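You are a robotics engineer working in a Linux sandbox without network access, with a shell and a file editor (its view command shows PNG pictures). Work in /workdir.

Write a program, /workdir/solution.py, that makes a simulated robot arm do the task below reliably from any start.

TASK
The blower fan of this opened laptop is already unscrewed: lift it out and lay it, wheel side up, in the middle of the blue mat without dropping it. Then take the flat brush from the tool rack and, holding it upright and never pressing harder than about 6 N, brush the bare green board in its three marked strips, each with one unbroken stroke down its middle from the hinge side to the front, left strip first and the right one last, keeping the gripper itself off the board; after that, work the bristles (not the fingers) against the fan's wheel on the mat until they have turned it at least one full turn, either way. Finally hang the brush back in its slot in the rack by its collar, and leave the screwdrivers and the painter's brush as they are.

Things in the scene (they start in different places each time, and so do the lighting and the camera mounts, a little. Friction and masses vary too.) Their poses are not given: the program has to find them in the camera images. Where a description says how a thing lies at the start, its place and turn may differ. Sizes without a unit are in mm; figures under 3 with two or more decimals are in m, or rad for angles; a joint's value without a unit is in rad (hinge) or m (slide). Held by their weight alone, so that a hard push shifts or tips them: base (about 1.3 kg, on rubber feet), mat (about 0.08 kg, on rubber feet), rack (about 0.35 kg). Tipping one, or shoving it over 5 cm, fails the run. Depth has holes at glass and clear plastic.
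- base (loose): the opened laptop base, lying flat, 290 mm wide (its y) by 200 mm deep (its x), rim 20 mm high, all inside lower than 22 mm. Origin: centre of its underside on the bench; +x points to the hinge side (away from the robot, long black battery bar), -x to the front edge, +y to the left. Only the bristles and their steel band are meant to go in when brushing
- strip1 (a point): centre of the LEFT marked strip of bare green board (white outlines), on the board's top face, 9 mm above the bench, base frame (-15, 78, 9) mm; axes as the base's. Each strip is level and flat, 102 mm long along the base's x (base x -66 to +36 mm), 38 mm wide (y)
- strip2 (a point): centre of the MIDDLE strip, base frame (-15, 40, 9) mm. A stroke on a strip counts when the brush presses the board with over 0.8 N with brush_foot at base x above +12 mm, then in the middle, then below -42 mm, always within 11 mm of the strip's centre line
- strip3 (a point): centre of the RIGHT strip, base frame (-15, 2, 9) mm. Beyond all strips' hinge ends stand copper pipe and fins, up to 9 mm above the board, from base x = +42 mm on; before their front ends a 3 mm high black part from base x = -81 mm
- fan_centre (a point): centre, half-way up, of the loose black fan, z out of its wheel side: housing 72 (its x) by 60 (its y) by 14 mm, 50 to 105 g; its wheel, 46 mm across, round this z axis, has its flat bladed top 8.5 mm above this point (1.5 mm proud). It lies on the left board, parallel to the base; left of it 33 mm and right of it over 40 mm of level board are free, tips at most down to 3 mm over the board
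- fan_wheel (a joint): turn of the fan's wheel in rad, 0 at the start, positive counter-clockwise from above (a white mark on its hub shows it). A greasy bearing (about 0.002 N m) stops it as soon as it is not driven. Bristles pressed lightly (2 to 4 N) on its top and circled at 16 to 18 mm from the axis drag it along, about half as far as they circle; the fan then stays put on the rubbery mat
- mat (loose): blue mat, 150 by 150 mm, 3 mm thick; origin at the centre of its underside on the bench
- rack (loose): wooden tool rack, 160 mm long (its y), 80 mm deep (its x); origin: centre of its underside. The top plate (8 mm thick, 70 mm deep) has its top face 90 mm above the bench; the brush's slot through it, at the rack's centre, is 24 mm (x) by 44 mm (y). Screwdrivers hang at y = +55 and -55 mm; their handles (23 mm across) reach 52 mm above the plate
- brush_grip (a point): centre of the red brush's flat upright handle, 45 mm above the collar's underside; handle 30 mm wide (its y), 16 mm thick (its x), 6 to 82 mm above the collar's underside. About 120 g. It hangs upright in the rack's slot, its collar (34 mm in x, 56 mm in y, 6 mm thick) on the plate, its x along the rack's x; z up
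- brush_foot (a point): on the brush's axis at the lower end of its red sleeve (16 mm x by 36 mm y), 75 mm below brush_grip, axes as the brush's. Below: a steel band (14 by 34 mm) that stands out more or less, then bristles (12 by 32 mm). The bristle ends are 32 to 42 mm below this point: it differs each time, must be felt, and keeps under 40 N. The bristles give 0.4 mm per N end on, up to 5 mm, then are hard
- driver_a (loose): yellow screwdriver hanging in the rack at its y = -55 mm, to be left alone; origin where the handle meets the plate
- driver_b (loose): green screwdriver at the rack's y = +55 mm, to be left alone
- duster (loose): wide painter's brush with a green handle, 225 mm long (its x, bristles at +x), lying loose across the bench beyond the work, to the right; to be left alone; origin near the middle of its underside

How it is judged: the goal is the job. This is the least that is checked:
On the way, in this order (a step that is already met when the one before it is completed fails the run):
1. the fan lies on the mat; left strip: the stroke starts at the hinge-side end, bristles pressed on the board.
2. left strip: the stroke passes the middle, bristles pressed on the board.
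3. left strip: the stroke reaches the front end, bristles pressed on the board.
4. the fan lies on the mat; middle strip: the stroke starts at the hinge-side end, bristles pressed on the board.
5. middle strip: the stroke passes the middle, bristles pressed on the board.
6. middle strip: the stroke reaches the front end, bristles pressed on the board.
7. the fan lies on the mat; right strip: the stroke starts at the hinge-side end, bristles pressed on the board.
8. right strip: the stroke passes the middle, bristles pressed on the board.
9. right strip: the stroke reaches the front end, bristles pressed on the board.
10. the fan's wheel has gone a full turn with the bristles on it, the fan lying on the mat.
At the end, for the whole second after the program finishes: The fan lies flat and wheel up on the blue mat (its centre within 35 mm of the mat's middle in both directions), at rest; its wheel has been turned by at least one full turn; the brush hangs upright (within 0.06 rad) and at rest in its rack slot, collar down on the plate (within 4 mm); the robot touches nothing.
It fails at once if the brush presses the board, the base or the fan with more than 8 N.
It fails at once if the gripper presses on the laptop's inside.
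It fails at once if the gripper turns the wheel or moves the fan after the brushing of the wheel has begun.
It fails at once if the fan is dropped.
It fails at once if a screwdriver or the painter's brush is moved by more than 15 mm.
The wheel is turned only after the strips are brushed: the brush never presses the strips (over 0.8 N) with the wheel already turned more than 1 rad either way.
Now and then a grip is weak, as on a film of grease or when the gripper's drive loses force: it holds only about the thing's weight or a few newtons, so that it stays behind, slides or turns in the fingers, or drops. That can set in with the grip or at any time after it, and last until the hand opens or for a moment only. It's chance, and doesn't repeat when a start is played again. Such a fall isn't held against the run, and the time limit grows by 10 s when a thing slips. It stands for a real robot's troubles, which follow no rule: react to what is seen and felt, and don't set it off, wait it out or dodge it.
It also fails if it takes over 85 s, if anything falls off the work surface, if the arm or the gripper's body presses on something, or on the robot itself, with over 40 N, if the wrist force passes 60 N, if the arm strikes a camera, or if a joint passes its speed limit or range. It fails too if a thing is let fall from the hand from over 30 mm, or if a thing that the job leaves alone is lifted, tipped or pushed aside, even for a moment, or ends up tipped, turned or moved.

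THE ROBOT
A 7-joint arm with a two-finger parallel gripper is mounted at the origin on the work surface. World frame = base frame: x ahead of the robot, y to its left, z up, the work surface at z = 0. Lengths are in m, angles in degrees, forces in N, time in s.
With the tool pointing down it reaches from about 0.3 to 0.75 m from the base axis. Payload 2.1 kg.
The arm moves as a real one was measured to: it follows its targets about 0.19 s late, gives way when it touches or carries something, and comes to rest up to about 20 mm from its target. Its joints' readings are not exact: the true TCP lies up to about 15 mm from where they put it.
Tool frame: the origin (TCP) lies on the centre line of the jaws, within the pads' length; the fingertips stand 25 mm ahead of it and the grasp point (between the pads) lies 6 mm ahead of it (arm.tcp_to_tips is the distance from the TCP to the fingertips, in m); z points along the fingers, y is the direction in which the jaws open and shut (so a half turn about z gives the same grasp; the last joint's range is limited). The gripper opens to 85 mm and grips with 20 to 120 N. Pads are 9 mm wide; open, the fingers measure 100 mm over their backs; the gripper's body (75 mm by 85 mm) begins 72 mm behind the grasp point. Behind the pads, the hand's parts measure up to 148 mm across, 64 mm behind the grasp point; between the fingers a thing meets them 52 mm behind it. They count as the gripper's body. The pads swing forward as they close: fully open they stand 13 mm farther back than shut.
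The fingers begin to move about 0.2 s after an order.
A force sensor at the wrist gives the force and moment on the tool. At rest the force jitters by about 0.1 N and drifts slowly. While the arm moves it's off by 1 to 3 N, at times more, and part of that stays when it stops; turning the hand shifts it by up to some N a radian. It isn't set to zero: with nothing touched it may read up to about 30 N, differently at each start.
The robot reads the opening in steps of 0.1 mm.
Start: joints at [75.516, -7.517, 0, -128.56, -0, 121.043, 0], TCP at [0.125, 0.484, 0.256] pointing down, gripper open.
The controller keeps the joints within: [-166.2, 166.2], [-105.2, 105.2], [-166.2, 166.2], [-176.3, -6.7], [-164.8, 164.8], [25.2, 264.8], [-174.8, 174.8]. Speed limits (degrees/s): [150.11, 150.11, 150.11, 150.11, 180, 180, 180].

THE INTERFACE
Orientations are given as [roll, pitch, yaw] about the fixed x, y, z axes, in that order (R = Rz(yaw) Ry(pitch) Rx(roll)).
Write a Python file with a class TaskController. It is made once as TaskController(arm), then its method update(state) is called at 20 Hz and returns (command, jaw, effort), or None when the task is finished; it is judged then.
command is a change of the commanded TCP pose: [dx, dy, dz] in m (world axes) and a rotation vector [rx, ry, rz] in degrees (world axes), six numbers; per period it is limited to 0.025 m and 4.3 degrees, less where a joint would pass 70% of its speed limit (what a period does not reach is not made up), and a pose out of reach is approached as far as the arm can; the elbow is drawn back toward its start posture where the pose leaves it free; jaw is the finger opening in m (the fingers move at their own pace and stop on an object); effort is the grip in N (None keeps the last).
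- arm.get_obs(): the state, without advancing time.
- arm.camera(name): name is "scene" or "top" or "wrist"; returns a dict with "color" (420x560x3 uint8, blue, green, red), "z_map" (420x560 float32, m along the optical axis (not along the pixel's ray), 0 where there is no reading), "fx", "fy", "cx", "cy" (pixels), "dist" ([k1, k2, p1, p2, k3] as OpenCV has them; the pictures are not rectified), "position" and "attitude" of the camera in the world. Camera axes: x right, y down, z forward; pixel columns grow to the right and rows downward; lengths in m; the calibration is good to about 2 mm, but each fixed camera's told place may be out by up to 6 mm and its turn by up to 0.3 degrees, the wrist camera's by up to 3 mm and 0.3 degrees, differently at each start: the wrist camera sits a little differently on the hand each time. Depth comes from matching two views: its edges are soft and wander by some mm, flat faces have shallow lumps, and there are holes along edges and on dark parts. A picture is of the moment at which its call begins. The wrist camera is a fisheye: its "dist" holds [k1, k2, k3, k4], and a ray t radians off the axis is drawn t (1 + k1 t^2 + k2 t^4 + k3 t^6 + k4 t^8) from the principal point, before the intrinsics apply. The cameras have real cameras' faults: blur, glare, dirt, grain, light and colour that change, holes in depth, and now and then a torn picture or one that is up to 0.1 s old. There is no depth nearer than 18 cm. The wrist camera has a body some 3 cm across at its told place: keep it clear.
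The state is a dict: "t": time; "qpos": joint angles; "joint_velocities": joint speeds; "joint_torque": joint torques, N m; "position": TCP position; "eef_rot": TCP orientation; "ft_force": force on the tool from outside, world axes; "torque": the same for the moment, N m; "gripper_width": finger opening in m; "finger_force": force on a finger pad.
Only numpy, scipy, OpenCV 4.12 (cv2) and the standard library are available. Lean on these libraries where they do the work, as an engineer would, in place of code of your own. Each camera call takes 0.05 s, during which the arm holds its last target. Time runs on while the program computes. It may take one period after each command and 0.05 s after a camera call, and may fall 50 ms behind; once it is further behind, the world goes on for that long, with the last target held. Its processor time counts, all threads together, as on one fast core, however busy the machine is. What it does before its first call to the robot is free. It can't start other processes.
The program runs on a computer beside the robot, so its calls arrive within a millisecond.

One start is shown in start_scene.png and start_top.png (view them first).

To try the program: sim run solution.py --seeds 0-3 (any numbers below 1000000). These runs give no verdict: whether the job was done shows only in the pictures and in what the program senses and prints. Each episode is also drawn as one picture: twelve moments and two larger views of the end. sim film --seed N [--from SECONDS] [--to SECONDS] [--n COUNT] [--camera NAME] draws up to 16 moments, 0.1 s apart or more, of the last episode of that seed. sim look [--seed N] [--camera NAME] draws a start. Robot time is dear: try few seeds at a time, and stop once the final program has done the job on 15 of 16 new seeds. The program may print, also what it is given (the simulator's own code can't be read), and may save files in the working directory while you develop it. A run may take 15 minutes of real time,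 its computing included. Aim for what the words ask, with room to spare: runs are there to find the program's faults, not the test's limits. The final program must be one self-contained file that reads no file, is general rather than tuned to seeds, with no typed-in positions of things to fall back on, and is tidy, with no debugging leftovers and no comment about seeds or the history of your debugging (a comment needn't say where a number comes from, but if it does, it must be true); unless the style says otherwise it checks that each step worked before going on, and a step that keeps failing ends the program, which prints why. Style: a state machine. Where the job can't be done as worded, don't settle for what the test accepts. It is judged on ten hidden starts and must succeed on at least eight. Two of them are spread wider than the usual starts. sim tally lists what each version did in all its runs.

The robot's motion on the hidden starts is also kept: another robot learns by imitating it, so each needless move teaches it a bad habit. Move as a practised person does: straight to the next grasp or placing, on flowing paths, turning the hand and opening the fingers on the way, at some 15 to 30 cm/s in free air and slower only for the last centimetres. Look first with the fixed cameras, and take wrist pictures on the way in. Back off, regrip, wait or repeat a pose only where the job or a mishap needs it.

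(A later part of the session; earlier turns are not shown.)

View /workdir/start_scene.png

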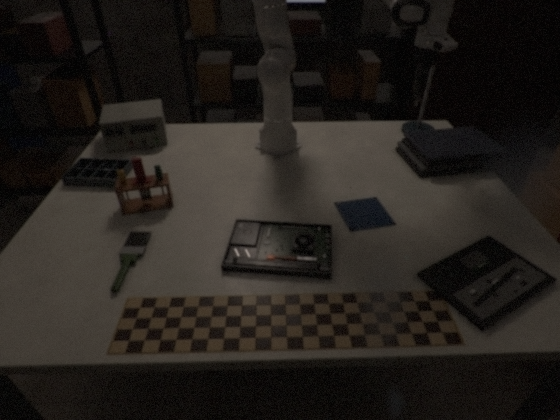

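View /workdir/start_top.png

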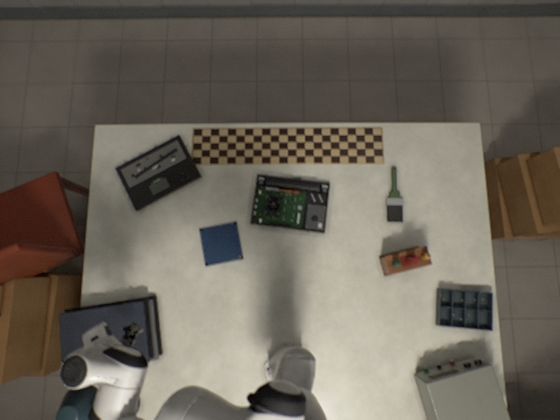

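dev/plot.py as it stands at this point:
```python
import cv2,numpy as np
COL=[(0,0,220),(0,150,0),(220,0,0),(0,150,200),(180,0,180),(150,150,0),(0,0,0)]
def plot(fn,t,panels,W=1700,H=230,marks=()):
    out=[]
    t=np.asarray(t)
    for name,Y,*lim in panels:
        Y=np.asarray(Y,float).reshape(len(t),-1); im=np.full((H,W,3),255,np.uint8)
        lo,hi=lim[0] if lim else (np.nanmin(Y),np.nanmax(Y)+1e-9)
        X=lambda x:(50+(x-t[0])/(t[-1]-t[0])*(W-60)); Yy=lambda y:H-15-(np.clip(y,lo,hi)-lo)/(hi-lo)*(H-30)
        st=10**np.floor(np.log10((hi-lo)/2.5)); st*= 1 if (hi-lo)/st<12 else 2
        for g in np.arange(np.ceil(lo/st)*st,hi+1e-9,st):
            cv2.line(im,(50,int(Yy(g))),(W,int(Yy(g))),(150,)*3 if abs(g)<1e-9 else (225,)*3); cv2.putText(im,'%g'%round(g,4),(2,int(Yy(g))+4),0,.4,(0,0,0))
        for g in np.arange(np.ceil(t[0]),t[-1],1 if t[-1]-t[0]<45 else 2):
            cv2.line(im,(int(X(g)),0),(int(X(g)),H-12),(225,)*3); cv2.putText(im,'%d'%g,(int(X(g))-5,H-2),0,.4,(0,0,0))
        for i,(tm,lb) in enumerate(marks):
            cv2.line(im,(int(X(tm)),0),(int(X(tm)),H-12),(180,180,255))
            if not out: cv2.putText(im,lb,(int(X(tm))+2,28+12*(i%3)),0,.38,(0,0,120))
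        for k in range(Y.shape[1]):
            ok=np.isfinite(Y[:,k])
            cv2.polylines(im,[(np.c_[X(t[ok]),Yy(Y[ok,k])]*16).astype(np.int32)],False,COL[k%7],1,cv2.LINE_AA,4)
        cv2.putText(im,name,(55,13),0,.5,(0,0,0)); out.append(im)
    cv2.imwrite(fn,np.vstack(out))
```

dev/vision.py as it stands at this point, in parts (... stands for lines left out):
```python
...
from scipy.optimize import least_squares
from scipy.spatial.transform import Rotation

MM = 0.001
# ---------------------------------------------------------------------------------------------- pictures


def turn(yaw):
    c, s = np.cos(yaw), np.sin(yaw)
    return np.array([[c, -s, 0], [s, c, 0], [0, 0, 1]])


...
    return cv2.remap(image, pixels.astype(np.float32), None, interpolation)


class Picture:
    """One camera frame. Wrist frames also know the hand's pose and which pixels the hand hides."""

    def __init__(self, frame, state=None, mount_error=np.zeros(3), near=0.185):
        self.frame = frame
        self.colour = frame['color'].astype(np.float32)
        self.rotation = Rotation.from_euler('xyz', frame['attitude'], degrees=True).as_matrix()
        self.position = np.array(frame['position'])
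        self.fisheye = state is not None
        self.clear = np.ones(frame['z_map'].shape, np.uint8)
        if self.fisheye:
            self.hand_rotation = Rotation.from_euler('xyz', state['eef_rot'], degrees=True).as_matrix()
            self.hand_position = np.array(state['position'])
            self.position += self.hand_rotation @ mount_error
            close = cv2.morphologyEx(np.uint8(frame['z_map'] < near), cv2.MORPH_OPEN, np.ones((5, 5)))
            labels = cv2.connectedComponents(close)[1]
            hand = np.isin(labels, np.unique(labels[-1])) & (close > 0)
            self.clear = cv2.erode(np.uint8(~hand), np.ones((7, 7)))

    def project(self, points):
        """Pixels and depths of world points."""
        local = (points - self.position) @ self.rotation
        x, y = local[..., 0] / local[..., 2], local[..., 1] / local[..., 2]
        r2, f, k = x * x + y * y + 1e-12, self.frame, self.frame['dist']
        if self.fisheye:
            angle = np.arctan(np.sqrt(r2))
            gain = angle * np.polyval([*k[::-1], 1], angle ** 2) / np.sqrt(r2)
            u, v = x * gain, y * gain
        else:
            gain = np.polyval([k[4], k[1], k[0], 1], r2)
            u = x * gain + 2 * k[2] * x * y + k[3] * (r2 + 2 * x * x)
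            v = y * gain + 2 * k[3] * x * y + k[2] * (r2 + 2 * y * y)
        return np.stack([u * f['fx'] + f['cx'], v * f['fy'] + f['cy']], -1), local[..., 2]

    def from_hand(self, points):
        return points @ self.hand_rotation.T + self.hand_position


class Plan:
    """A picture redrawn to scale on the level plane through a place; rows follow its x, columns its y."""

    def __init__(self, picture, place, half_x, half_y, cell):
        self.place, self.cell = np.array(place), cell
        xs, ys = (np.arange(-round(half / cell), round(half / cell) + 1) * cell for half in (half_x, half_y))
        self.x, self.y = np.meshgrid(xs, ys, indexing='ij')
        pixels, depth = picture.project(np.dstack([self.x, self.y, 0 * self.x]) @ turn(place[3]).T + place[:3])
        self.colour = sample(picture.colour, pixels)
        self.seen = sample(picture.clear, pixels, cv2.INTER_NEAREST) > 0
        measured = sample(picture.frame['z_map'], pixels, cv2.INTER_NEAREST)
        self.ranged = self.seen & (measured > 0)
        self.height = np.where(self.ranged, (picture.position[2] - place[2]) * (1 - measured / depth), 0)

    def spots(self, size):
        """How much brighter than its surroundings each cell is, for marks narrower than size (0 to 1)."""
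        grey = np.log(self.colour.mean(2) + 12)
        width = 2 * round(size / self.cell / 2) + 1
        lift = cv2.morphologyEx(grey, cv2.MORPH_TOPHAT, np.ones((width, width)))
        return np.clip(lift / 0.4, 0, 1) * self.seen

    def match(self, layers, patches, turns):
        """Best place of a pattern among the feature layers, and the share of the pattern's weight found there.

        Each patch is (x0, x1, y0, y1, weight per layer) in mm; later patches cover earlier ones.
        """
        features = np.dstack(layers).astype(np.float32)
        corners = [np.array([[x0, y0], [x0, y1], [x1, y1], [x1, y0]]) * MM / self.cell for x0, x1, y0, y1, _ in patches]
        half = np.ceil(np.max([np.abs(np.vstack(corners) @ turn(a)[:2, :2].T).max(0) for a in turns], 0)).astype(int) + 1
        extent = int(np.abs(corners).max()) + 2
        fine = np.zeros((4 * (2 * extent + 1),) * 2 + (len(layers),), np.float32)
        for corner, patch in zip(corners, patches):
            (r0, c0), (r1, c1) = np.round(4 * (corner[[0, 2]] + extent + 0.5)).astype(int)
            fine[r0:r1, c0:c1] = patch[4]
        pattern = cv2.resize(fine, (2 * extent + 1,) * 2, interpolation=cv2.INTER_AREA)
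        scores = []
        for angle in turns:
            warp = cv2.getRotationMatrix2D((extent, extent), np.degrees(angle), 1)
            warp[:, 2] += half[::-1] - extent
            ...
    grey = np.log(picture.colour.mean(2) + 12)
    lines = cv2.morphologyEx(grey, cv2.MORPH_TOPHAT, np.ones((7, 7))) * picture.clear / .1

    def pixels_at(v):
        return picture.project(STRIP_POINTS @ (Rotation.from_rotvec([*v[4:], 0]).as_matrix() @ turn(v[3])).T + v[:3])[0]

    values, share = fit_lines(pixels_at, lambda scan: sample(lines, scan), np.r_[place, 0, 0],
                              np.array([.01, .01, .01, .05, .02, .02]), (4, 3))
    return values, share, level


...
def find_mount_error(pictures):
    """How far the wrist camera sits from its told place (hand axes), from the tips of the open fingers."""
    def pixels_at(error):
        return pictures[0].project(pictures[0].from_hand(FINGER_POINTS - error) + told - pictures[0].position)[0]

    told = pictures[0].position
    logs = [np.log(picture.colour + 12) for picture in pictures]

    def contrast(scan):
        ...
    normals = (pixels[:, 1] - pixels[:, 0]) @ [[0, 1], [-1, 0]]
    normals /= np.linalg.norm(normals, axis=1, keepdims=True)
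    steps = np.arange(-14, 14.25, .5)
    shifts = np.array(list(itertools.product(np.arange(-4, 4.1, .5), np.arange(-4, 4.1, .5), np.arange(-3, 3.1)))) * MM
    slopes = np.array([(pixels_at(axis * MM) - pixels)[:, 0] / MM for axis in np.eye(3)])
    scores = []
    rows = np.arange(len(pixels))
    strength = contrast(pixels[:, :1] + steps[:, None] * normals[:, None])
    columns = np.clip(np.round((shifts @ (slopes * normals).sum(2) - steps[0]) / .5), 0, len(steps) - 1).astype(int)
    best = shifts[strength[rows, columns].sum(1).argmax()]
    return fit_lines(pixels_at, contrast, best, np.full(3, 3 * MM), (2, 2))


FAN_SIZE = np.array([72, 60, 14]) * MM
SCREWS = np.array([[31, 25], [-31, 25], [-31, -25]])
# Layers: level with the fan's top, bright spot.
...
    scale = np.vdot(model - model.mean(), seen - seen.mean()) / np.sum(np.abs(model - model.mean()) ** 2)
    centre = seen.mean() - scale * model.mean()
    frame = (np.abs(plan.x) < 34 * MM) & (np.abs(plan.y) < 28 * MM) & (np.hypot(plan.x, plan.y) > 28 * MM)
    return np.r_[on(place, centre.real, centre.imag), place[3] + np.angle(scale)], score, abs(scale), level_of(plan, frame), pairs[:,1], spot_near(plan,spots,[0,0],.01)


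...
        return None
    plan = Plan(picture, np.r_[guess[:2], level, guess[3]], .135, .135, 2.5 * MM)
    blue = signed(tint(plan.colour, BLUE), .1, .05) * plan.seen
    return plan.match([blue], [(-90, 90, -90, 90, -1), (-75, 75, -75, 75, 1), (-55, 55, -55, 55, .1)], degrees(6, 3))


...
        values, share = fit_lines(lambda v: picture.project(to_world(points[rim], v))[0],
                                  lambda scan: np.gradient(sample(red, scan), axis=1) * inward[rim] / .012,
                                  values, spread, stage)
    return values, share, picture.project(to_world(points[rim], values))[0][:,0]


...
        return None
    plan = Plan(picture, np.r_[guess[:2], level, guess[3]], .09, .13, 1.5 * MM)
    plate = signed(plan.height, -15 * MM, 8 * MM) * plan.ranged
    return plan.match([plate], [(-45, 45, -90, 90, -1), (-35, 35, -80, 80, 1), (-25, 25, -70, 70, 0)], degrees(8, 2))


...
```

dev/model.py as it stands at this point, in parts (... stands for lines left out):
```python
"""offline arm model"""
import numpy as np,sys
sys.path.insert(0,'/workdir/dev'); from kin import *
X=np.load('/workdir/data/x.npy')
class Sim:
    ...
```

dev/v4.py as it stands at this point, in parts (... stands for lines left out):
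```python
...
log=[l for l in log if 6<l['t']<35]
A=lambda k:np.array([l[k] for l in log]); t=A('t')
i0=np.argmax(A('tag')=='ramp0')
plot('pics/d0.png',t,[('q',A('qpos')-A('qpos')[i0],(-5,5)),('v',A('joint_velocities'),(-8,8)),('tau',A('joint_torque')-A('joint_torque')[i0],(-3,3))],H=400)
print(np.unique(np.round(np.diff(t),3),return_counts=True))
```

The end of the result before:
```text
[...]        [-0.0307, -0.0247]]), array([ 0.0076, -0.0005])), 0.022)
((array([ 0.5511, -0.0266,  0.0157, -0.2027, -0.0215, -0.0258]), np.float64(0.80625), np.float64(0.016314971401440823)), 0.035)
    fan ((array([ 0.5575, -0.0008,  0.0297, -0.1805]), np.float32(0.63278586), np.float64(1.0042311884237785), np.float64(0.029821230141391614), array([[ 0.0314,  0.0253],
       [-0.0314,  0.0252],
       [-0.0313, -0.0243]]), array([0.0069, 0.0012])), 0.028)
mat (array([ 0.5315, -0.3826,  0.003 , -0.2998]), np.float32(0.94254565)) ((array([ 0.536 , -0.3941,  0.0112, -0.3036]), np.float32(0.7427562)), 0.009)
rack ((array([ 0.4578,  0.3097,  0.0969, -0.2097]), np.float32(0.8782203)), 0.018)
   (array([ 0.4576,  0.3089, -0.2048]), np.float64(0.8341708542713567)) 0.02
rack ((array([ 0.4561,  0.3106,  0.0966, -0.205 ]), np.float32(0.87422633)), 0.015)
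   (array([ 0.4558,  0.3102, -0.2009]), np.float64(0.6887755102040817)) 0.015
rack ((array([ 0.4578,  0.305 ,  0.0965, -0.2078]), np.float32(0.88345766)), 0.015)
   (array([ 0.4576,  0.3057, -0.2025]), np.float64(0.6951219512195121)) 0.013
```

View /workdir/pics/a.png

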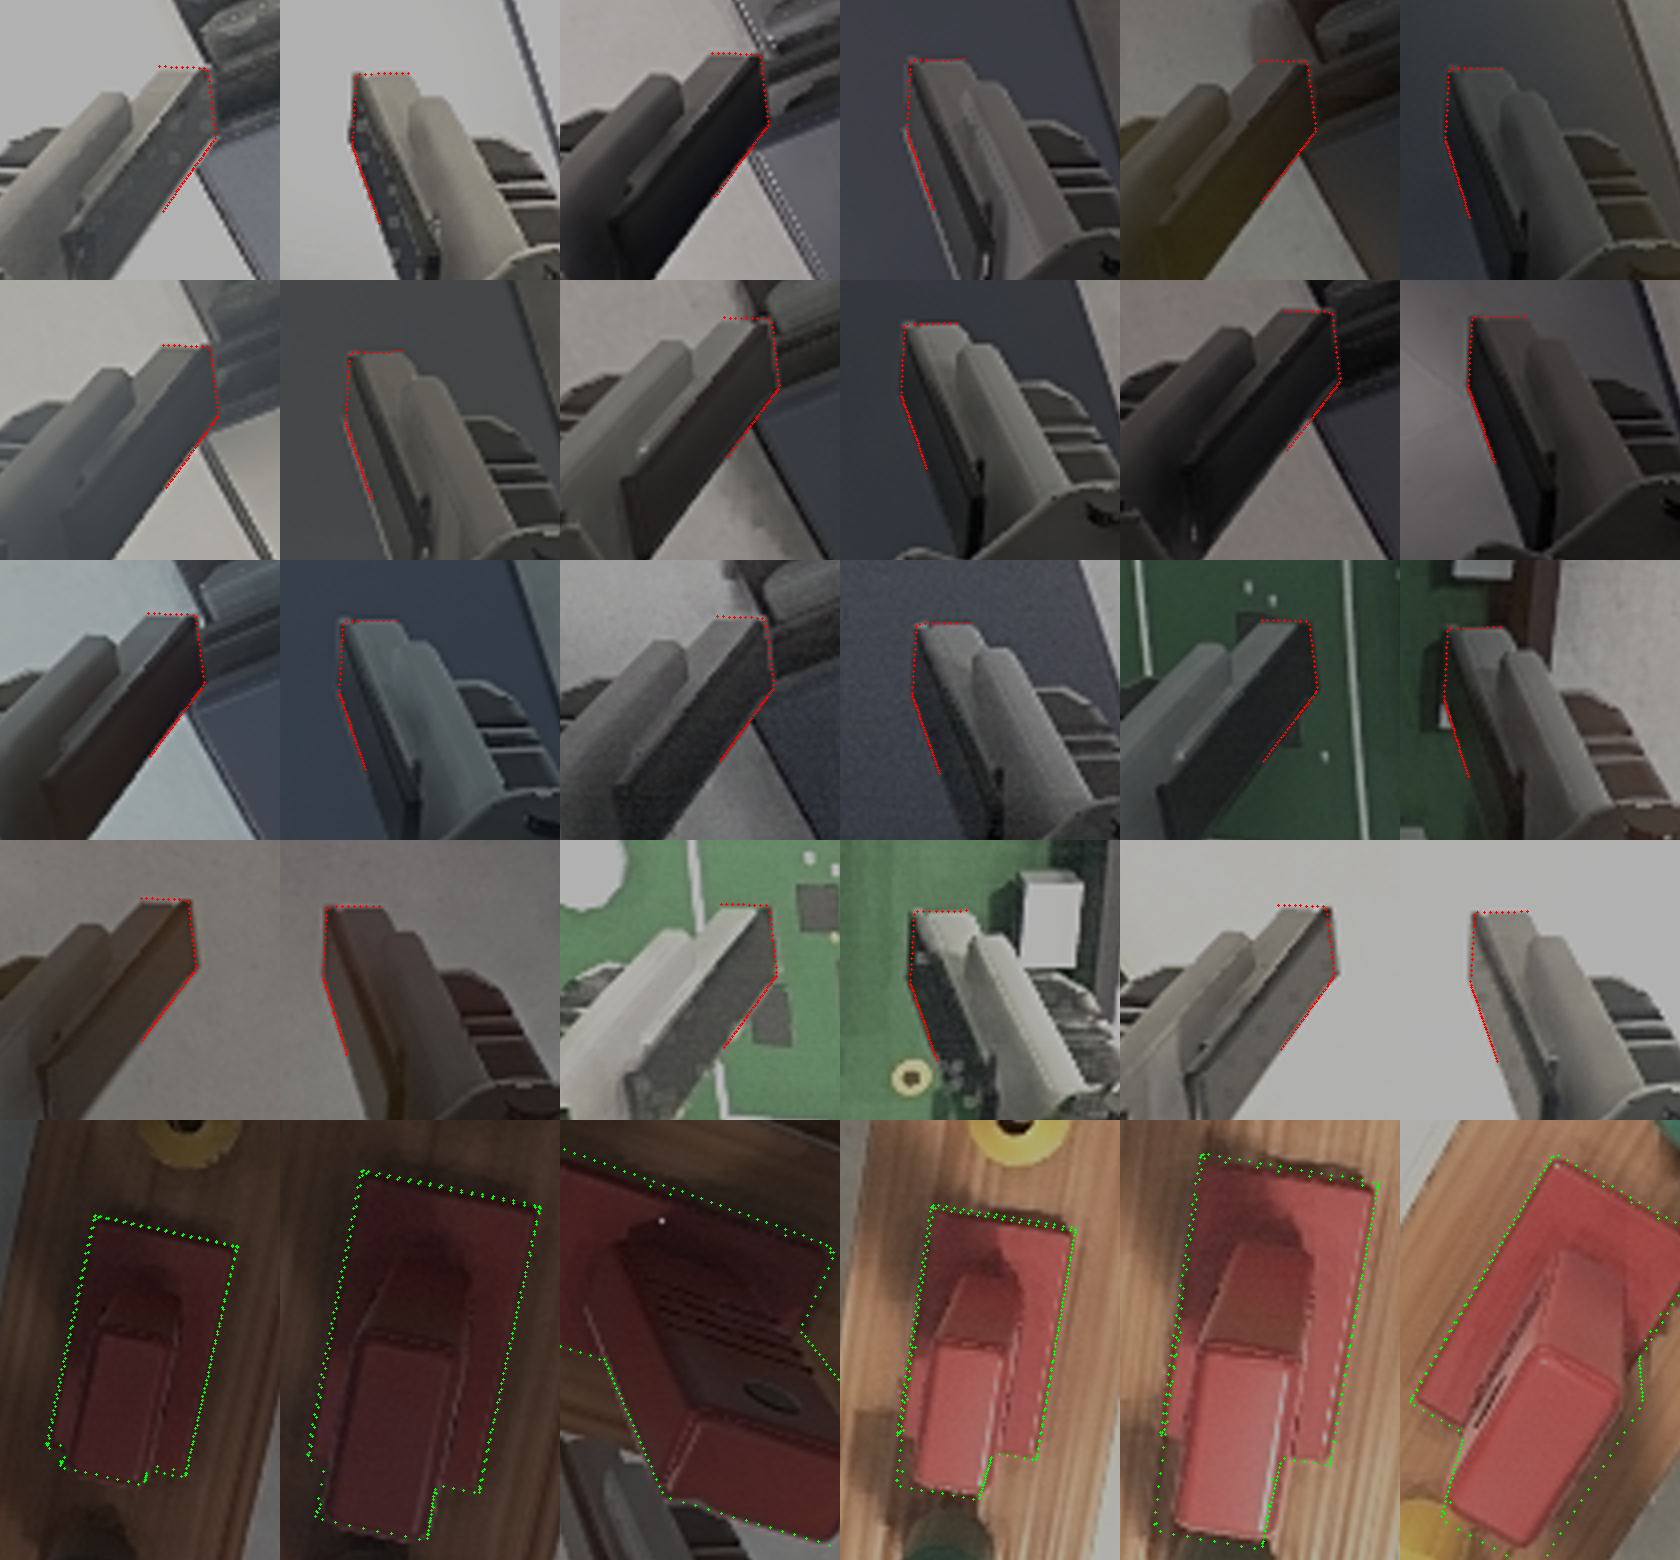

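```bash
cd /workdir; cat > dev/head.py <<'E'
"""Lift a laptop's fan onto the mat, brush the board's three strips and the fan's wheel, and hang the brush up.

A state machine (TaskController) runs the job. The top camera finds the things roughly and wrist pictures taken
on the way in find them exactly. A model-based servo (Servo) cancels the arm's lag and joint friction, so that
it can follow smooth paths and press lightly. Lengths are in m and angles in rad, except in the patterns and
outlines, which are in mm. A place is [x, y, z, yaw]; a hand pose is [x, y, z, tilt about x, tilt about y, yaw].
"""
E
python3 - <<'E'
import re
v=open('dev/vision.py').read()
# --- levelled wrist pictures
a=v.index("class Picture:"); b=v.index("    def project(self")
v=v[:a]+'''class Picture:
    """One frame of a fixed camera."""

    def __init__(self, frame):
        self.frame = frame
        self.colour = frame['color'].astype(np.float32)
        self.rotation = Rotation.from_euler('xyz', frame['attitude'], degrees=True).as_matrix()
        self.position = np.array(frame['position'])
        self.clear = np.ones(frame['z_map'].shape, np.uint8)

    def distort(self, x, y):
        k, r2 = self.frame['dist'], x * x + y * y
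        gain = np.polyval([k[4], k[1], k[0], 1], r2)
        return (x * gain + 2 * k[2] * x * y + k[3] * (r2 + 2 * x * x),
                y * gain + 2 * k[3] * x * y + k[2] * (r2 + 2 * y * y))

    def project(self, points):
        """Pixels and depths of world points."""
        local, f = (points - self.position) @ self.rotation, self.frame
        u, v = self.distort(local[..., 0] / local[..., 2], local[..., 1] / local[..., 2])
        return np.stack([u * f['fx'] + f['cx'], v * f['fy'] + f['cy']], -1), local[..., 2]


class WristPicture(Picture):
    """One frame of the wrist camera, turned about the TCP so that level surfaces come out level.

    lean is the tilt that the joint readings show when the hand is truly upright; clear marks the pixels that
    are not hidden by the hand or by anything joined to it that is nearer than `near`.
    """

    def __init__(self, frame, state, mount_error, near):
        super().__init__(frame)
        self.lean = self.find_lean()
        levelling = Rotation.from_rotvec([*-self.lean, 0]).as_matrix()
        self.hand_position = np.array(state['position'])
        self.hand_rotation = levelling @ Rotation.from_euler('xyz', state['eef_rot'], degrees=True).as_matrix()
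        self.rotation = levelling @ self.rotation
        self.position = self.from_hand(mount_error) + levelling @ (self.position - self.hand_position)
        close = cv2.morphologyEx(np.uint8(frame['z_map'] < near), cv2.MORPH_OPEN, np.ones((5, 5)))
        labels = cv2.connectedComponents(close)[1]
        hand = np.isin(labels, np.unique(labels[-1])) & (close > 0)
        self.clear = cv2.erode(np.uint8(~hand), np.ones((7, 7)))

    def distort(self, x, y):
        radius = np.hypot(x, y) + 1e-9
        angle = np.arctan(radius)
        gain = angle * np.polyval([*self.frame['dist'][::-1], 1], angle ** 2) / radius
        return x * gain, y * gain

    def from_hand(self, points):
        return points @ self.hand_rotation.T + self.hand_position

    def find_lean(self):
        """Median slope of the nearly level patches in the depth map, as a tilt about x and y."""
        f = self.frame
        rows, columns = np.mgrid[10:330:10, 40:530:10]
        matrix = np.array([[f['fx'], 0, f['cx']], [0, f['fy'], f['cy']], [0, 0, 1]])
        rays = cv2.fisheye.undistortPoints(np.dstack([columns, rows]).reshape(1, -1, 2).astype(float), matrix, f['dist'])
        depth = f['z_map'][rows, columns][..., None]
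        points = np.dstack([rays.reshape(*rows.shape, 2), np.ones(rows.shape)]) * np.where(depth > 0, depth, np.nan)
        points = points @ self.rotation.T
        normals = np.cross(points[6:, 6:] - points[:-6, :-6], points[6:, :-6] - points[:-6, 6:]).reshape(-1, 3)
        slopes = normals[:, :2] / normals[:, 2:]
        slope = np.zeros(2)
        for band in (.08, .03):
            level = np.linalg.norm(slopes - slope, axis=1) < band
            if level.sum() > 20:
                slope = np.median(slopes[level], 0)
        return np.array([-slope[1], slope[0]])


'''+v[v.index("class Plan:"):]
v=v.replace('''    def pixels_at(v):
        return picture.project(STRIP_POINTS @ (Rotation.from_rotvec([*v[4:], 0]).as_matrix() @ turn(v[3])).T + v[:3])[0]

    values, share = fit_lines(pixels_at, lambda scan: sample(lines, scan), np.r_[place, 0, 0],
                              np.array([.01, .01, .01, .05, .02, .02]), (4, 3))
    return values, share, level''','''    place, share = fit_lines(lambda v: picture.project(STRIP_POINTS @ turn(v[3]).T + v[:3])[0],
                             lambda scan: sample(lines, scan), place, np.array([.01, .01, .01, .05]), (4, 3))
    note('strips', place, share, level)
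    return place if share > .35 else None''')
v=v.replace('''pictures[0].project(pictures[0].from_hand(FINGER_POINTS - error) + told - pictures[0].position)[0]

    told = pictures[0].position
''','''pictures[0].project(pictures[0].from_hand(FINGER_POINTS - error))[0]

''').replace("    scores = []\n    rows =","    rows =").replace('''    return fit_lines(pixels_at, contrast, best, np.full(3, 3 * MM), (2, 2))''','''    error, share = fit_lines(pixels_at, contrast, best, np.full(3, 3 * MM), (2, 2))
    note('mount', error, share)
    return error - [0, 0, .002] if share > .5 else np.zeros(3)''').replace("np.arange(-3, 3.1)","np.arange(-2, 6.1)")
v=v.replace("    return np.r_[on(place, centre.real, centre.imag), place[3] + np.angle(scale)], score, abs(scale), level_of(plan, frame), pairs[:,1], spot_near(plan,spots,[0,0],.01)",
"""    level = level_of(plan, frame)
    note('fan', np.r_[on(place, centre.real, centre.imag), place[3] + np.angle(scale)], score, abs(scale), level, len(pairs))
    if score < .25 or abs(abs(scale) - 1) > .05:
        return None
    return np.r_[on(place, centre.real, centre.imag), place[3] + np.angle(scale)]


def find_mark(picture, fan):
    \"\"\"Bearing of the white mark on the wheel's hub, or None if it is hidden.\"\"\"
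    plan = Plan(picture, np.r_[on(fan, z=WHEEL_PROUD), 0], .02, .02, .5 * MM)
    mark = spot_near(plan, plan.spots(7 * MM), (0, 0), 11 * MM)
    note('mark', mark)
    if mark is None or not 4.5 * MM < np.hypot(*mark) < 10 * MM:
        return None
    return np.arctan2(mark[1], mark[0])""").replace("FAN_SIZE = np.array([72, 60, 14]) * MM","FAN_WIDTH, FAN_HEIGHT, WHEEL_PROUD = 60 * MM, 14 * MM, 1.5 * MM")
v=v.replace("    return plan.match([blue], [(-90, 90, -90, 90, -1), (-75, 75, -75, 75, 1), (-55, 55, -55, 55, .1)], degrees(6, 3))",
"""    place, score = plan.match([blue], [(-90, 90, -90, 90, -1), (-75, 75, -75, 75, 1), (-55, 55, -55, 55, .1)], degrees(6, 3))
    note('mat', place, score)
    return place if score > .25 else None""")
v=v.replace("    return values, share, picture.project(to_world(points[rim], values))[0][:,0]","    return values, share")
v=v[:v.index("    return plan.match([plate]")]+'''    place, score = plan.match([plate], [(-45, 45, -90, 90, -1), (-35, 35, -80, 80, 1), (-25, 25, -70, 70, 0)], degrees(8, 2))
    note('rack', place, score)
    return place if score > .35 else None


def find_hanging_brush(picture, slot):
    """Centre of the underside of the collar as it lies on the plate."""
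    values, share = fit_brush(picture, lambda points, v: points @ turn(v[2]).T + [v[0], v[1], slot[2]],
                              slot[[0, 1, 3]], np.array([.01, .01, .1]), (8, 4, 3))
    note('brush', values, share)
    return np.insert(values, 2, slot[2]) if share > .35 else None
'''
v=v.replace("MM = 0.001\n","MM = 0.001\n\n\ndef note(*a): pass\n\n\n")
open('dev/part1.py','w').write(v)
E
cat > dev/part2.py <<'E'


# ---------------------------------------------------------------------------------------------- servo

DT = 0.05
LINKS = [(0, .333, 0), (0, 0, -1), (0, .316, 1), (.0825, 0, 1), (-.0825, .384, -1), (0, 0, 1), (.088, 0, 1)]
FLANGE, TCP = 0.097, 0.2734
# The arm's own springs, dampers and friction, rounded from a fit to logged motion.
JOINT_STIFFNESS = np.diag([25, 30, 38, 27, 30, 24, 7.])
JOINT_DAMPING = np.diag([3, 6.9, 3.5, 6, 3.6, 1.5, .4])
HAND_STIFFNESS = np.diag([390.] * 3 + [15.7] * 3)
HAND_DAMPING = np.diag([34.] * 3 + [2.2] * 3)
JOINT_FRICTION = np.array([.75, 1.18, .72, .95, .67, .84, .45])


def arm_model(joints):
    """The TCP's Jacobian and the joint-space inertia, damping and stiffness."""
    frame, origins, axes = np.eye(4), [], []
    for (a, d, twist), angle in zip(LINKS, joints):
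        c, s, straight = np.cos(angle), np.sin(angle), 1 - abs(twist)
        frame = frame @ np.array([[c, -s, 0, a], [s * straight, c * straight, -twist, -d * twist],
                                  [s * twist, c * twist, straight, d * straight], [0, 0, 0, 1]])
        origins.append(frame[:3, 3])
        axes.append(frame[:3, 2])
    origins, axes = np.array(origins), np.array(axes)

    def jacobian(point):
        return np.vstack([np.cross(axes, point - origins).T, axes.T])

    inertia = np.diag([.25, .35, .2, .2, .12, .08, .03])
    for count, mass, point in ((3, 4.6, origins[2]), (4, 1.7, (origins[3] + origins[4]) / 2), (5, 3.5, origins[4]),
                               (7, 1.8, origins[6] + .125 * axes[6])):
        lever = jacobian(point)[:3, :count]
        inertia[:count, :count] += mass * lever.T @ lever
    flange = jacobian(origins[6] + FLANGE * axes[6])
    return (jacobian(origins[6] + TCP * axes[6]), inertia, JOINT_DAMPING + flange.T @ HAND_DAMPING @ flange,
            JOINT_STIFFNESS + flange.T @ HAND_STIFFNESS @ flange)


def wrap(angle, period=2 * np.pi):
    return (angle + period / 2) % period - period / 2


def attitude(pose):
    return Rotation.from_rotvec([pose[3], pose[4], 0]) * Rotation.from_euler('xyz', [np.pi, 0, pose[5]])


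def hand_pose(state, near_yaw):
    yaw = near_yaw + wrap(np.radians(state['eef_rot'][2]) - near_yaw)
    rotation = Rotation.from_euler('xyz', state['eef_rot'], degrees=True)
    tilt = (rotation * attitude([0, 0, 0, 0, 0, yaw]).inv()).as_rotvec()
    return np.r_[state['position'], tilt[:2], yaw + tilt[2]]


class Servo:
    """Moves the hand smoothly to a goal pose, or along the goal's xy while pressing down with a set force.

    A lead point runs straight to the goal; a moving average of its trail is the path, which rounds corners
    and eases starts and stops. The command is the path plus the deflection that the arm's springs need in
    order to follow it, plus feedback.
    """

    SMOOTHING = np.convolve(np.ones(5), np.ones(4)) / 20
    TURN_RATE = 1.0
    GAIN, INTEGRAL_GAIN, UNSTICK_GAIN, FORCE_GAIN = 0.35, 2.5, 3., 1.2
    BRISTLE_DRAG, BRISTLE_LEVER = 0.45, np.array([0, 0, -0.113])

    def __init__(self, state):
        self.time = state['t'] - DT
        self.pose = hand_pose(state, 0.)
        self.goal, self.lead, self.sent = self.pose.copy(), self.pose.copy(), self.pose.copy()
        self.speed = 0.1
        self.trail = np.tile(self.pose, (len(self.SMOOTHING), 1))
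        self.path = np.tile(self.pose, (5, 1))
        self.offset = np.zeros(6)
        self.pressure, self.extra_push = None, 0.

    def lead_arrived(self):
        return np.abs(self.goal - self.lead).max() < 1e-6

    def stop_at_height(self, z):
        self.trail[:, 2] = self.path[:, 2] = self.lead[2] = self.goal[2] = z

    def press(self, force):
        """Start pressing down with a force, or stop pressing (None), from the present height."""
        self.stop_at_height(self.pose[2])
        self.pressure, self.extra_push = force, 0.

    def advance(self):
        if self.pressure is not None:
            self.goal[2] = self.lead[2]
        gap = self.goal - self.lead
        periods = max(np.linalg.norm(gap[:3]) / self.speed, np.abs(gap[3:]).max() / self.TURN_RATE) / DT
        self.lead = self.lead + gap / max(periods, 1)
        self.trail = np.vstack([self.lead, self.trail[:-1]])
        self.path = np.vstack([self.SMOOTHING @ self.trail, self.path[:-1]])

    def command(self, state, force):
        for _ in range(np.clip(round((state['t'] - self.time) / DT), 1, 2)):
            self.advance()
        self.time, self.pose = state['t'], hand_pose(state, self.pose[5])
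        path, joints = self.path, np.radians(state['qpos'])
        velocity = (path[0] - path[2]) / (2 * DT)
        acceleration = (path[0] - 2 * path[1] + path[2]) / DT ** 2
        error = 0.6 * path[3] + 0.4 * path[4] - self.pose  # the arm answers a command 0.12 s later
        self.error = error.copy()
        jacobian, inertia, damping, stiffness = arm_model(joints)
        inverse = np.linalg.pinv(jacobian)
        rates = inverse @ velocity
        torque = 0.9 * inertia @ inverse @ acceleration + damping @ rates
        if self.pressure is not None:
            error[2] = 0
            self.extra_push += self.FORCE_GAIN * DT * (self.pressure - force - 3 * max(force - 5, 0))
            drag = self.BRISTLE_DRAG * self.pressure * np.r_[velocity[:2], 0] / (np.hypot(*velocity[:2]) + 0.005)
            push = drag - [0, 0, self.pressure + self.extra_push]
            torque += jacobian.T @ np.r_[push, np.cross(self.BRISTLE_LEVER, drag)]
        torque += 0.9 * JOINT_FRICTION * np.tanh((rates + self.UNSTICK_GAIN * inverse @ error) / 0.008)
        self.offset += self.INTEGRAL_GAIN * DT * np.clip(error, -0.01, 0.01) / (1 + np.linalg.norm(velocity[:3]) / 0.1)
        target = path[1] + jacobian @ np.linalg.solve(stiffness, torque) + self.GAIN * error + self.offset
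        change = target - self.sent
        excess = max(np.linalg.norm(change[:3]) / 0.0245, np.linalg.norm(change[3:]) / 0.073,
                     np.abs(inverse @ change).max() / 0.085, 1)
        before, self.sent = self.sent, self.sent + change / excess
        return np.r_[(self.sent - before)[:3], (attitude(self.sent) * attitude(before).inv()).as_rotvec(degrees=True)]
E
cat > dev/part3.py <<'E'


# ---------------------------------------------------------------------------------------------- the job

FREE, NEAR, CREEP, STROKE_SPEED = 0.24, 0.10, 0.013, 0.05
OPEN, BRUSH_OPENING = 0.085, 0.05
FAN_GRIP, BRUSH_GRIP = 50, 80
TIPS_ON_FAN = 19.5 * MM           # TCP to fingertips with the jaws as wide as the fan
FAN_BITE = 8 * MM                 # how far the fingertips reach below the fan's top
COLLAR_REACH = 46 * MM            # TCP to the collar's underside
BRISTLE_REACH = COLLAR_REACH + np.array([62, 72]) * MM   # TCP to the bristle ends, least and most
DRIVER_HEIGHT, HANDLE_HEIGHT = 52 * MM, 82 * MM
STROKE_START, STROKE_END = 41 * MM, -44 * MM             # from a strip's centre
PRESSURE = 3.0
CIRCLE_RADIUS, CIRCLE_TIME, WHEEL_TURNS = 17.5 * MM, 2.2, 1.2
ATTEMPTS = 3


class Failure(Exception):
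    """A step that cannot be made to work."""


def agreed(sightings, tolerance=3 * MM):
    """Median of the latest sightings that agree with another one, which sheds stale and torn pictures."""
    recent = np.array(sightings[-4:])
    if len(recent) < 2:
        return None
    partners = (np.linalg.norm(recent[:, None, :3] - recent[None, :, :3], axis=2) < tolerance).sum(1)
    return np.median(recent[partners == partners.max()][-3:], 0) if partners.max() > 1 else None


class TaskController:
    """Each state is a generator that yields once per period and returns the next state."""

    def __init__(self, arm):
        cv2.setNumThreads(1)
        self.arm = arm
        self.state = self.servo = None
        self.jaw, self.grip = OPEN, FAN_GRIP
        self.forces, self.zero_force = [], 0.
        self.mount_error, self.lean = np.zeros(3), np.zeros(2)
        self.strips = self.fan = self.mat = self.slot = None
        self.strips_done = 0
        self.tries = {}
        self.job = self.run()

    def update(self, state):
        self.state = state
        self.servo = self.servo or Servo(state)
        self.servo.pose = hand_pose(state, self.servo.pose[5])
        self.forces.append(state['ft_force'][2])
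        if next(self.job, True):
            return None
        return self.servo.command(self.arm.get_obs(), self.force()), self.jaw, self.grip

    def run(self):
        self.step = self.look_over_bench
        try:
            while self.step is not None:
                self.step = yield from self.step()
        except Failure as failure:
            print(f'Stopped in {self.step.__name__}: {failure}')

    def retry(self, step, reason):
        self.tries[reason] = self.tries.get(reason, 0) + 1
        if self.tries[reason] >= ATTEMPTS:
            raise Failure(f'{reason} ({ATTEMPTS} times)')
        print(f'{self.state["t"]:.1f} s: {reason}; going on with {step.__name__}')
        return step

    # ---- senses

    def force(self, periods=1):
        """Upward force on the tool, averaged over the last periods."""
        return np.mean(self.forces[-periods:]) - self.zero_force

    def look(self, near=0.185):
        state = self.arm.get_obs()
        return WristPicture(self.arm.camera('wrist'), state, self.mount_error, near)

    def holds(self, width):
        return abs(self.state['gripper_width'] - width) < 5 * MM

    # ---- moves

    def aim(self, position, yaw=None, speed=FREE):
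        self.servo.goal = np.r_[position, self.lean, self.servo.goal[5] if yaw is None else yaw]
        self.servo.speed = speed

    def move(self, position, yaw=None, speed=FREE):
        """Pass through a pose without stopping."""
        self.aim(position, yaw, speed)
        while not self.servo.lead_arrived():
            yield

    def rise(self, height, speed=NEAR):
        yield from self.move(np.r_[self.servo.lead[:2], height], self.servo.lead[5], speed)

    def travel(self, position, yaw, load_reach=0.025):
        """Go straight to a pose, but over the rack and its tools if they are in the way."""
        start, start_yaw = self.servo.lead[:3], self.servo.lead[5]
        shares = np.linspace(0, 1, 41)
        line = start + np.outer(shares, position - start)
        local = np.abs((line - self.slot[:3]) @ turn(self.slot[3]))
        safe = self.slot[2] + load_reach + 0.02 + (HANDLE_HEIGHT if load_reach < 0.1 else DRIVER_HEIGHT)
        close = np.flatnonzero(np.hypot(local[:, 0], np.maximum(local[:, 1] - 0.06, 0)) < 0.11)
        if (line[close, 2] < safe - 2 * MM).any():
            for index in close[[0, -1]]:
                if 0 < index < len(line) - 1:
                    yield from self.move(np.r_[line[index, :2], max(safe, line[index, 2])],
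                                         start_yaw + shares[index] * (yaw - start_yaw))
        yield from self.move(position, yaw)

    def wait(self, seconds):
        for _ in range(round(seconds / DT)):
            yield

    def settle(self, tolerance, limit=1.5):
        for _ in range(round(limit / DT)):
            if np.linalg.norm((self.servo.goal - self.servo.pose)[:3]) < tolerance:
                return
            yield

    def close_jaws(self, grip):
        self.jaw, self.grip = 0., grip
        yield from self.wait(0.3)
        for _ in range(20):
            width = self.state['gripper_width']
            yield
            if abs(self.state['gripper_width'] - width) < 0.3 * MM:
                return

    def open_jaws(self, opening, clear_at):
        self.jaw = opening
        for _ in range(20):
            yield
            if self.state['gripper_width'] > clear_at:
                return

    def feel_down(self, lowest, speed, threshold):
        """Sink until the force passes a threshold; False if the lowest height is reached first."""
        self.aim(np.r_[self.servo.goal[:2], lowest], speed=speed)
        while self.servo.pose[2] > lowest + 1 * MM:
            self.zero_force = np.median(self.forces[-22:-4])
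            if self.servo.pose[2] - self.servo.path[1, 2] < speed * 0.25 and min(self.force(2), self.force()) > threshold:
                return True
            yield
        return False

    def home_in(self, find, guess, hover, what, near=0.185):
        """Sink toward a thing while taking pictures of it, until they agree; returns its place."""
        sightings, place = [], guess
        for _ in range(14):
            position, yaw = hover(place)
            self.aim(position, yaw, NEAR)
            picture = self.look(near)
            self.lean = picture.lean
            yield
            sighting = yield from find(picture, place)
            if sighting is not None:
                sightings.append(sighting)
                found = agreed(sightings)
                place = sighting if found is None else found
                if found is not None and self.servo.lead[2] < position[2] + 0.012:
                    return found
            yield
        raise Failure(f'the wrist camera cannot make out the {what}')

    # ---- states

    def look_over_bench(self):
        self.finger_pictures = [self.look()]
        for _ in range(ATTEMPTS):
            frames = [self.arm.camera('top') for _ in range(3)]
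            merged = {key: np.median([frame[key] for frame in frames], 0).astype(np.float32) for key in ('color', 'z_map')}
            found = survey(Picture({**frames[0], **merged}))
            note('survey', found)
            missing = [name for name, (_, score) in found.items() if score < 0.4]
            if not missing:
                base, self.mat, self.slot = (found[name][0] for name in ('base', 'mat', 'rack'))
                self.strips = np.r_[on(base, *STRIP_MIDDLE), base[3]]
                self.fan = np.r_[on(self.strips, 0, 0.025, FAN_HEIGHT), base[3]]
                return self.reach_fan
            yield
        raise Failure(f'the top camera cannot find the {" and the ".join(missing)}')

    def reach_fan(self):
        def find(picture, guess):
            strips = find_strips(picture, self.strips)
            if strips is None:
                return None
            yield
            fan = find_fan(picture, np.r_[on(strips, 0, 0.025, FAN_HEIGHT), strips[3]])
            self.strips = strips
            return None if fan is None else np.r_[fan, strips]

        for period, _ in enumerate(self.travel(on(self.fan, z=0.16), self.fan[3])):
            if period in (16, 30):
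                self.finger_pictures.append(self.look())
            if period == 32:
                self.mount_error = find_mount_error(self.finger_pictures)
            yield
        found = yield from self.home_in(find, self.fan, lambda fan: (on(fan, z=0.055), fan[3]), 'fan')
        self.fan, self.strips = found[:4], found[4:]
        self.board_lean = self.lean
        return self.grasp_fan

    def grasp_fan(self):
        grasp = on(self.fan, z=TIPS_ON_FAN - FAN_BITE)
        yield from self.move(grasp + [0, 0, 0.012], self.fan[3], NEAR)
        yield from self.move(grasp, speed=0.04)
        yield from self.settle(1.5 * MM)
        yield from self.close_jaws(FAN_GRIP)
        if not self.holds(FAN_WIDTH):
            raise Failure('missed the fan')
        self.fan_reach = self.servo.pose[2] - (self.fan[2] - FAN_HEIGHT)
        return self.carry_fan

    def carry_fan(self):
        def find(picture, guess):
            return find_mat(picture, guess)
            yield

        self.mat[2] += self.strips[2] - BOARD_TOP
        yaw = self.servo.goal[5]
        yield from self.rise(self.servo.lead[2] + 0.04, 0.12)
        yield from self.travel(on(self.mat, z=self.fan_reach + 0.06), yaw, self.fan_reach)
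        if not self.holds(FAN_WIDTH):
            raise Failure('lost the fan')
        self.mat = yield from self.home_in(find, self.mat, lambda mat: (on(mat, z=self.fan_reach + 0.025), yaw), 'mat')
        rest = on(self.mat, z=self.fan_reach)
        yield from self.move(rest + [0, 0, 0.007], speed=0.06)
        touched = yield from self.feel_down(rest[2] - 0.01, 0.018, 1.8)
        note('fan touch', touched, self.servo.pose[2] - rest[2])
        self.servo.stop_at_height(self.servo.pose[2])
        self.fan = np.r_[self.servo.pose[:2], self.mat[2] + FAN_HEIGHT, yaw]
        yield from self.open_jaws(OPEN, FAN_WIDTH + 0.006)
        return self.check_fan

    def check_fan(self):
        self.aim(on(self.fan, z=0.12), speed=0.14)
        while self.servo.pose[2] < self.fan[2] + 0.045:
            yield
        for _ in range(5):
            picture = self.look()
            yield
            fan = find_fan(picture, self.fan)
            if fan is not None:
                self.fan, self.mat_lean, self.mark = fan, picture.lean, find_mark(picture, fan)
                return self.reach_brush
        raise Failure('the fan is not on the mat')

    def reach_brush(self):
        def find(picture, guess):
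            slot = find_rack(picture, self.slot)
            if slot is None:
                return None
            self.slot = slot
            brush = find_hanging_brush(picture, slot)
            return None if brush is None else np.r_[brush, slot]
            yield

        self.jaw = BRUSH_OPENING
        self.quarter = np.copysign(np.pi / 2, self.slot[1])
        yield from self.travel(on(self.slot, z=0.18), self.slot[3] + self.quarter)
        found = yield from self.home_in(find, self.slot, lambda brush: (on(brush, z=0.115), brush[3] + self.quarter), 'brush')
        self.brush, self.slot = found[:4], found[4:]
        self.rack_lean = self.lean
        return self.grasp_brush

    def grasp_brush(self):
        grasp = on(self.brush, z=COLLAR_REACH)
        yield from self.move(grasp + [0, 0, 0.012], self.brush[3] + self.quarter, 0.12)
        yield from self.move(grasp, speed=0.05)
        yield from self.settle(2.5 * MM)
        yield from self.close_jaws(BRUSH_GRIP)
        if not self.holds(0.016):
            raise Failure('missed the brush')
        self.look()
        self.bristles = BRISTLE_REACH
        yield from self.rise(grasp[2] + 0.03, 0.08)
        yield from self.rise(self.slot[2] + DRIVER_HEIGHT + BRISTLE_REACH[1] + 0.02, 0.2)
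        self.look()
        return self.brush_strip

    def touch_down(self, spot, yaw, clearance):
        """Set the bristles on a spot and start pressing."""
        yield from self.travel(spot + [0, 0, self.bristles[1] + clearance], yaw, BRISTLE_REACH[1])
        self.look(.22)
        yield from self.move(spot + [0, 0, self.bristles[1] + 0.005], speed=0.07)
        if not (yield from self.feel_down(spot[2] + self.bristles[0] - 0.008, CREEP, 1.2)):
            raise Failure('the bristles touch nothing')
        self.servo.press(2.)
        for _ in range(30):
            yield
            if self.force(3) > 1.4:
                break
        reach = self.servo.pose[2] - spot[2] + 0.4 * MM * self.force(3)
        note('bristles', reach, self.zero_force)
        self.bristles = reach + np.array([-1, 1]) * MM
        self.servo.pressure = PRESSURE

    def lift_off(self, height):
        self.servo.press(None)
        yield from self.rise(self.servo.pose[2] + height)

    def brush_strip(self):
        across = STRIP_Y[self.strips_done] - STRIP_MIDDLE[1]
        self.lean = self.board_lean
        yaw = self.strips[3] + self.quarter
        yield from self.touch_down(on(self.strips, STROKE_START, across), yaw, 0.02 if self.strips_done else 0.04)
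        end = on(self.strips, STROKE_END, across)
        self.aim(end, speed=STROKE_SPEED)
        weakest = PRESSURE
        while np.linalg.norm((self.servo.path[0, :2] - end[:2])) > 2 * MM:
            yield
            weakest = min(weakest, self.force(5))
        note('stroke', weakest)
        yield from self.lift_off(0.018)
        self.strips_done += 1
        return self.brush_strip if self.strips_done < len(STRIP_Y) else self.turn_wheel

    def turn_wheel(self):
        yaw = self.servo.goal[5]
        yield from self.rise(self.servo.lead[2] + 0.02, 0.15)
        self.lean = self.mat_lean
        bearing = yaw - np.pi / 4
        top = on(self.fan, z=WHEEL_PROUD)

        def rim(angle):
            return top + CIRCLE_RADIUS * np.array([np.cos(angle), np.sin(angle), 0])

        self.bristles = self.bristles + np.array([-2, 2]) * MM
        yield from self.touch_down(rim(bearing), yaw, 0.03)
        start = self.state['t']
        for period in range(140):
            self.aim(rim(bearing + 2 * np.pi * (self.state['t'] - start) / CIRCLE_TIME))
            if period % 8 == 0:
                self.look(.22)
            yield
        yield from self.lift_off(0.035)
        return self.hang_brush

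    def hang_brush(self):
        self.lean = self.rack_lean
        rest = on(self.brush, z=COLLAR_REACH)
        yield from self.travel(np.r_[rest[:2], self.slot[2] + DRIVER_HEIGHT + BRISTLE_REACH[1] + 0.02],
                               self.brush[3] + self.quarter, BRISTLE_REACH[1])
        for period, _ in enumerate(self.move(np.r_[rest[:2], self.slot[2] + self.bristles[1] + 0.005], speed=NEAR)):
            if period % 4 == 3:
                find_rack(self.look(.22), self.slot)
            yield
        yield from self.move(rest + [0, 0, 0.008], speed=0.07)
        touched = yield from self.feel_down(rest[2] - 0.01, 0.018, 1.8)
        note('brush touch', touched, self.servo.pose[2] - rest[2])
        self.servo.stop_at_height(self.servo.pose[2])
        yield from self.open_jaws(BRUSH_OPENING, 0.03)
        yield from self.move(on(self.brush, z=0.14), speed=0.16)
        yield from self.settle(5 * MM)
        picture = self.look()
        find_hanging_brush(picture, find_rack(picture, self.slot))
        return None
E
cat dev/head.py dev/part1.py dev/part2.py dev/part3.py > solution.py
cat > dev/wrap.py <<'E'
import pickle,time,os
exec(open('/workdir/solution.py').read())
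np.set_printoptions(precision=4,suppress=True,linewidth=200)
_C=TaskController; CUR=[]
def note(*a):
    c=CUR[-1]; c.notes.append((c.state['t'],a))
    print('%.2f'%c.state['t'],*[round(float(x),4) if isinstance(x,(float,np.floating)) else x for x in a])
class Arm:
    def __init__(s,a,c): s.a=a; s.c=c; s.get_obs=a.get_obs
    def camera(s,n):
        st=s.a.get_obs(); f=s.a.camera(n); s.c.pics.append((n,st,f,getattr(getattr(s.c,'step',None),'__name__',''))); return f
class TaskController(_C):
    def __init__(s,arm):
        s.pics=[]; s.log=[]; s.notes=[]; CUR.append(s); _C.__init__(s,Arm(arm,s)); s.last=None; s.fn=None; s.np=0
    def update(s,st):
        if s.fn is None:
            s.fn='/workdir/data/r_%d.pkl'%(time.time()*1000%1e9); print(s.fn); s.f=open(s.fn,'wb')
        r=_C.update(s,st); name=getattr(s.step,'__name__','end')
        if name!=s.last: print('%.2f =='%st['t'],name); s.last=name
        sv=s.servo
        pickle.dump(('log',dict(st,step=name,err=getattr(sv,'error',np.zeros(6)),sent=sv.sent.copy(),pose=sv.pose.copy(),zero=s.zero_force,press=sv.pressure,jaw=s.jaw)),s.f)
        for p in s.pics: pickle.dump(('pic',p+(s.mount_error,)),s.f)
        for p in s.notes: pickle.dump(('note',p),s.f)
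        s.pics.clear(); s.notes.clear(); s.f.flush()
        return r
E
cat > dev/rd.py <<'E'
import pickle,glob,sys,numpy as np,cv2
sys.path[:0]=['/workdir','/workdir/dev']; from plot import plot
np.set_printoptions(precision=4,suppress=True,linewidth=200)
def load(f):
    if not f.endswith('.pkl'): f='/workdir/data/r_%s.pkl'%f
    o={'log':[],'pic':[],'note':[]}
    with open(f,'rb') as h:
        while True:
            try: k,v=pickle.load(h)
            except (EOFError,pickle.UnpicklingError): return o
            o[k].append(v)
if __name__=='__main__':
    o=load(sys.argv[1]); log=o['log']
    if len(sys.argv)>2: log=[l for l in log if float(sys.argv[2])<=l['t']<=float(sys.argv[3])]
    A=lambda k:np.array([l[k] for l in log]); t=A('t')
    marks=[(l['t'],l['step']) for a,l in zip(log,log[1:]) if a['step']!=l['step']]
    P=A('position'); F=A('ft_force')
    plot('pics/d0.png',t,[('z',P[:,2]*1e3),('speed',np.linalg.norm(np.gradient(P,t,axis=0),axis=1)),('err',A('err')[:,:3]*1e3,(-8,8)),('rot',np.degrees(A('err')[:,3:]),(-2,2)),('Fz',F[:,2]-A('zero'),(-4,8)),('Fxy',F[:,:2]-np.median(F[:,:2],0),(-10,10)),('w, ff',np.c_[A('gripper_width')*1e3,A('finger_force')])],marks=marks)
E
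sim run dev/wrap.py --seeds 0
```

```text
seed 0: stopped at 39.18 s: the program stopped with an error, or used up its computing time (39.18 s, 0.18 s of it while the program computed)
  peaks (forces smoothed over 0.04 s; joint_speed as a share of its limit): {'wrist_N': 11.1, 'joint_speed': 0.28}
  printed:
    Traceback (most recent call last):
      File "/workdir/dev/wrap.py", line 22, in update
        for p in s.pics: pickle.dump(('pic',p+(s.mount_error,)),s.f)
                         ~~~~~~~~~~~^^^^^^^^^^^^^^^^^^^^^^^^^^^^^^^^
    OSError: [Errno 27] File too large
    /workdir/data/r_221056021.pkl
    0.00 survey {'base': (array([ 0.5505, -0.0734,  0.009 , -0.1941]), np.float32(0.71029997)), 'mat': (array([ 0.5316, -0.3827,  0.003 , -0.3003]), np.float32(0.9441943)), 'rack': (array([ 0.4461,  0.3082,  0.09  , -0.1987]), np.float32(0.93602437))}
    0.00 == reach_fan
    2.08 mount [-0.0017  0.001   0.0036] 0.9412
    3.23 strips [ 0.5533 -0.0347  0.0109 -0.2171] 0.7188 0.0143
    3.43 strips [ 0.5527 -0.032   0.011  -0.2134] 0.8 0.0144
    3.48 fan [ 0.5585 -0.0038  0.025  -0.2056] 0.5115 1.0193 0.028 3
    3.63 strips [ 0.5497 -0.0281  0.0134 -0.2012] 0.8125 0.0146
    3.68 fan [ 0.5563 -0.0019  0.0274 -0.1773] 0.651 1.0025 0.028 3
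    3.83 strips [ 0.5494 -0.0274  0.0138 -0.203 ] 0.8 0.0144
    3.88 fan [ 0.556  -0.0014  0.0278 -0.1785] 0.6371 1.0033 0.028 3
    4.03 strips [ 0.5496 -0.0268  0.0106 -0.2017] 0.8187 0.0145
    4.08 fan [ 0.5561 -0.0007  0.0246 -0.1776] 0.6294 1.0041 0.028 3
    4.08 == grasp_fan
    5.58 == carry_fan
    7.63 mat [ 0.5365 -0.3852  0.0091 -0.3027] 0.4253
    7.78 mat [ 0.5368 -0.3835  0.0095 -0.2987] 0.4399
    9.18 fan touch True -0.0027
    9.48 == check_fan
    10.13 fan [ 0.5389 -0.3858  0.0233 -0.1785] 0.6272 1.0213 0.0231 3
    10.13 mark [ 0.007  -0.0012]
    10.13 == reach_brush
    13.23 rack [ 0.4526  0.3062  0.095  -0.2046] 0.6126
    13.23 brush [ 0.452   0.316  -0.2057] 0.4641
    13.38 rack [ 0.4534  0.3085  0.0951 -0.2083] 0.7374
    13.38 brush [ 0.4525  0.3157 -0.2016] 0.8241
    13.53 rack [ 0.4532  0.3091  0.095  -0.2128] 0.8243
    13.53 brush [ 0.4535  0.3088 -0.2076] 0.886
    13.68 rack [ 0.4533  0.3098  0.0951 -0.2109] 0.8849
    13.68 brush [ 0.4531  0.3089 -0.2046] 0.8827
    13.68 == grasp_brush
    16.28 == brush_strip
    19.43 bristles 0.1155 -11.2624
    21.33 stroke 1.8143
    23.08 bristles 0.1154 -11.2454
    24.98 stroke 1.3302
    26.78 bristles 0.1155 -11.2298
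    28.68 stroke 1.6132
    28.88 == turn_wheel
    31.93 bristles 0.1145 -11.2425
seed 0 drawn, picture: /workdir/pics/film_11_0.png
1 run
```

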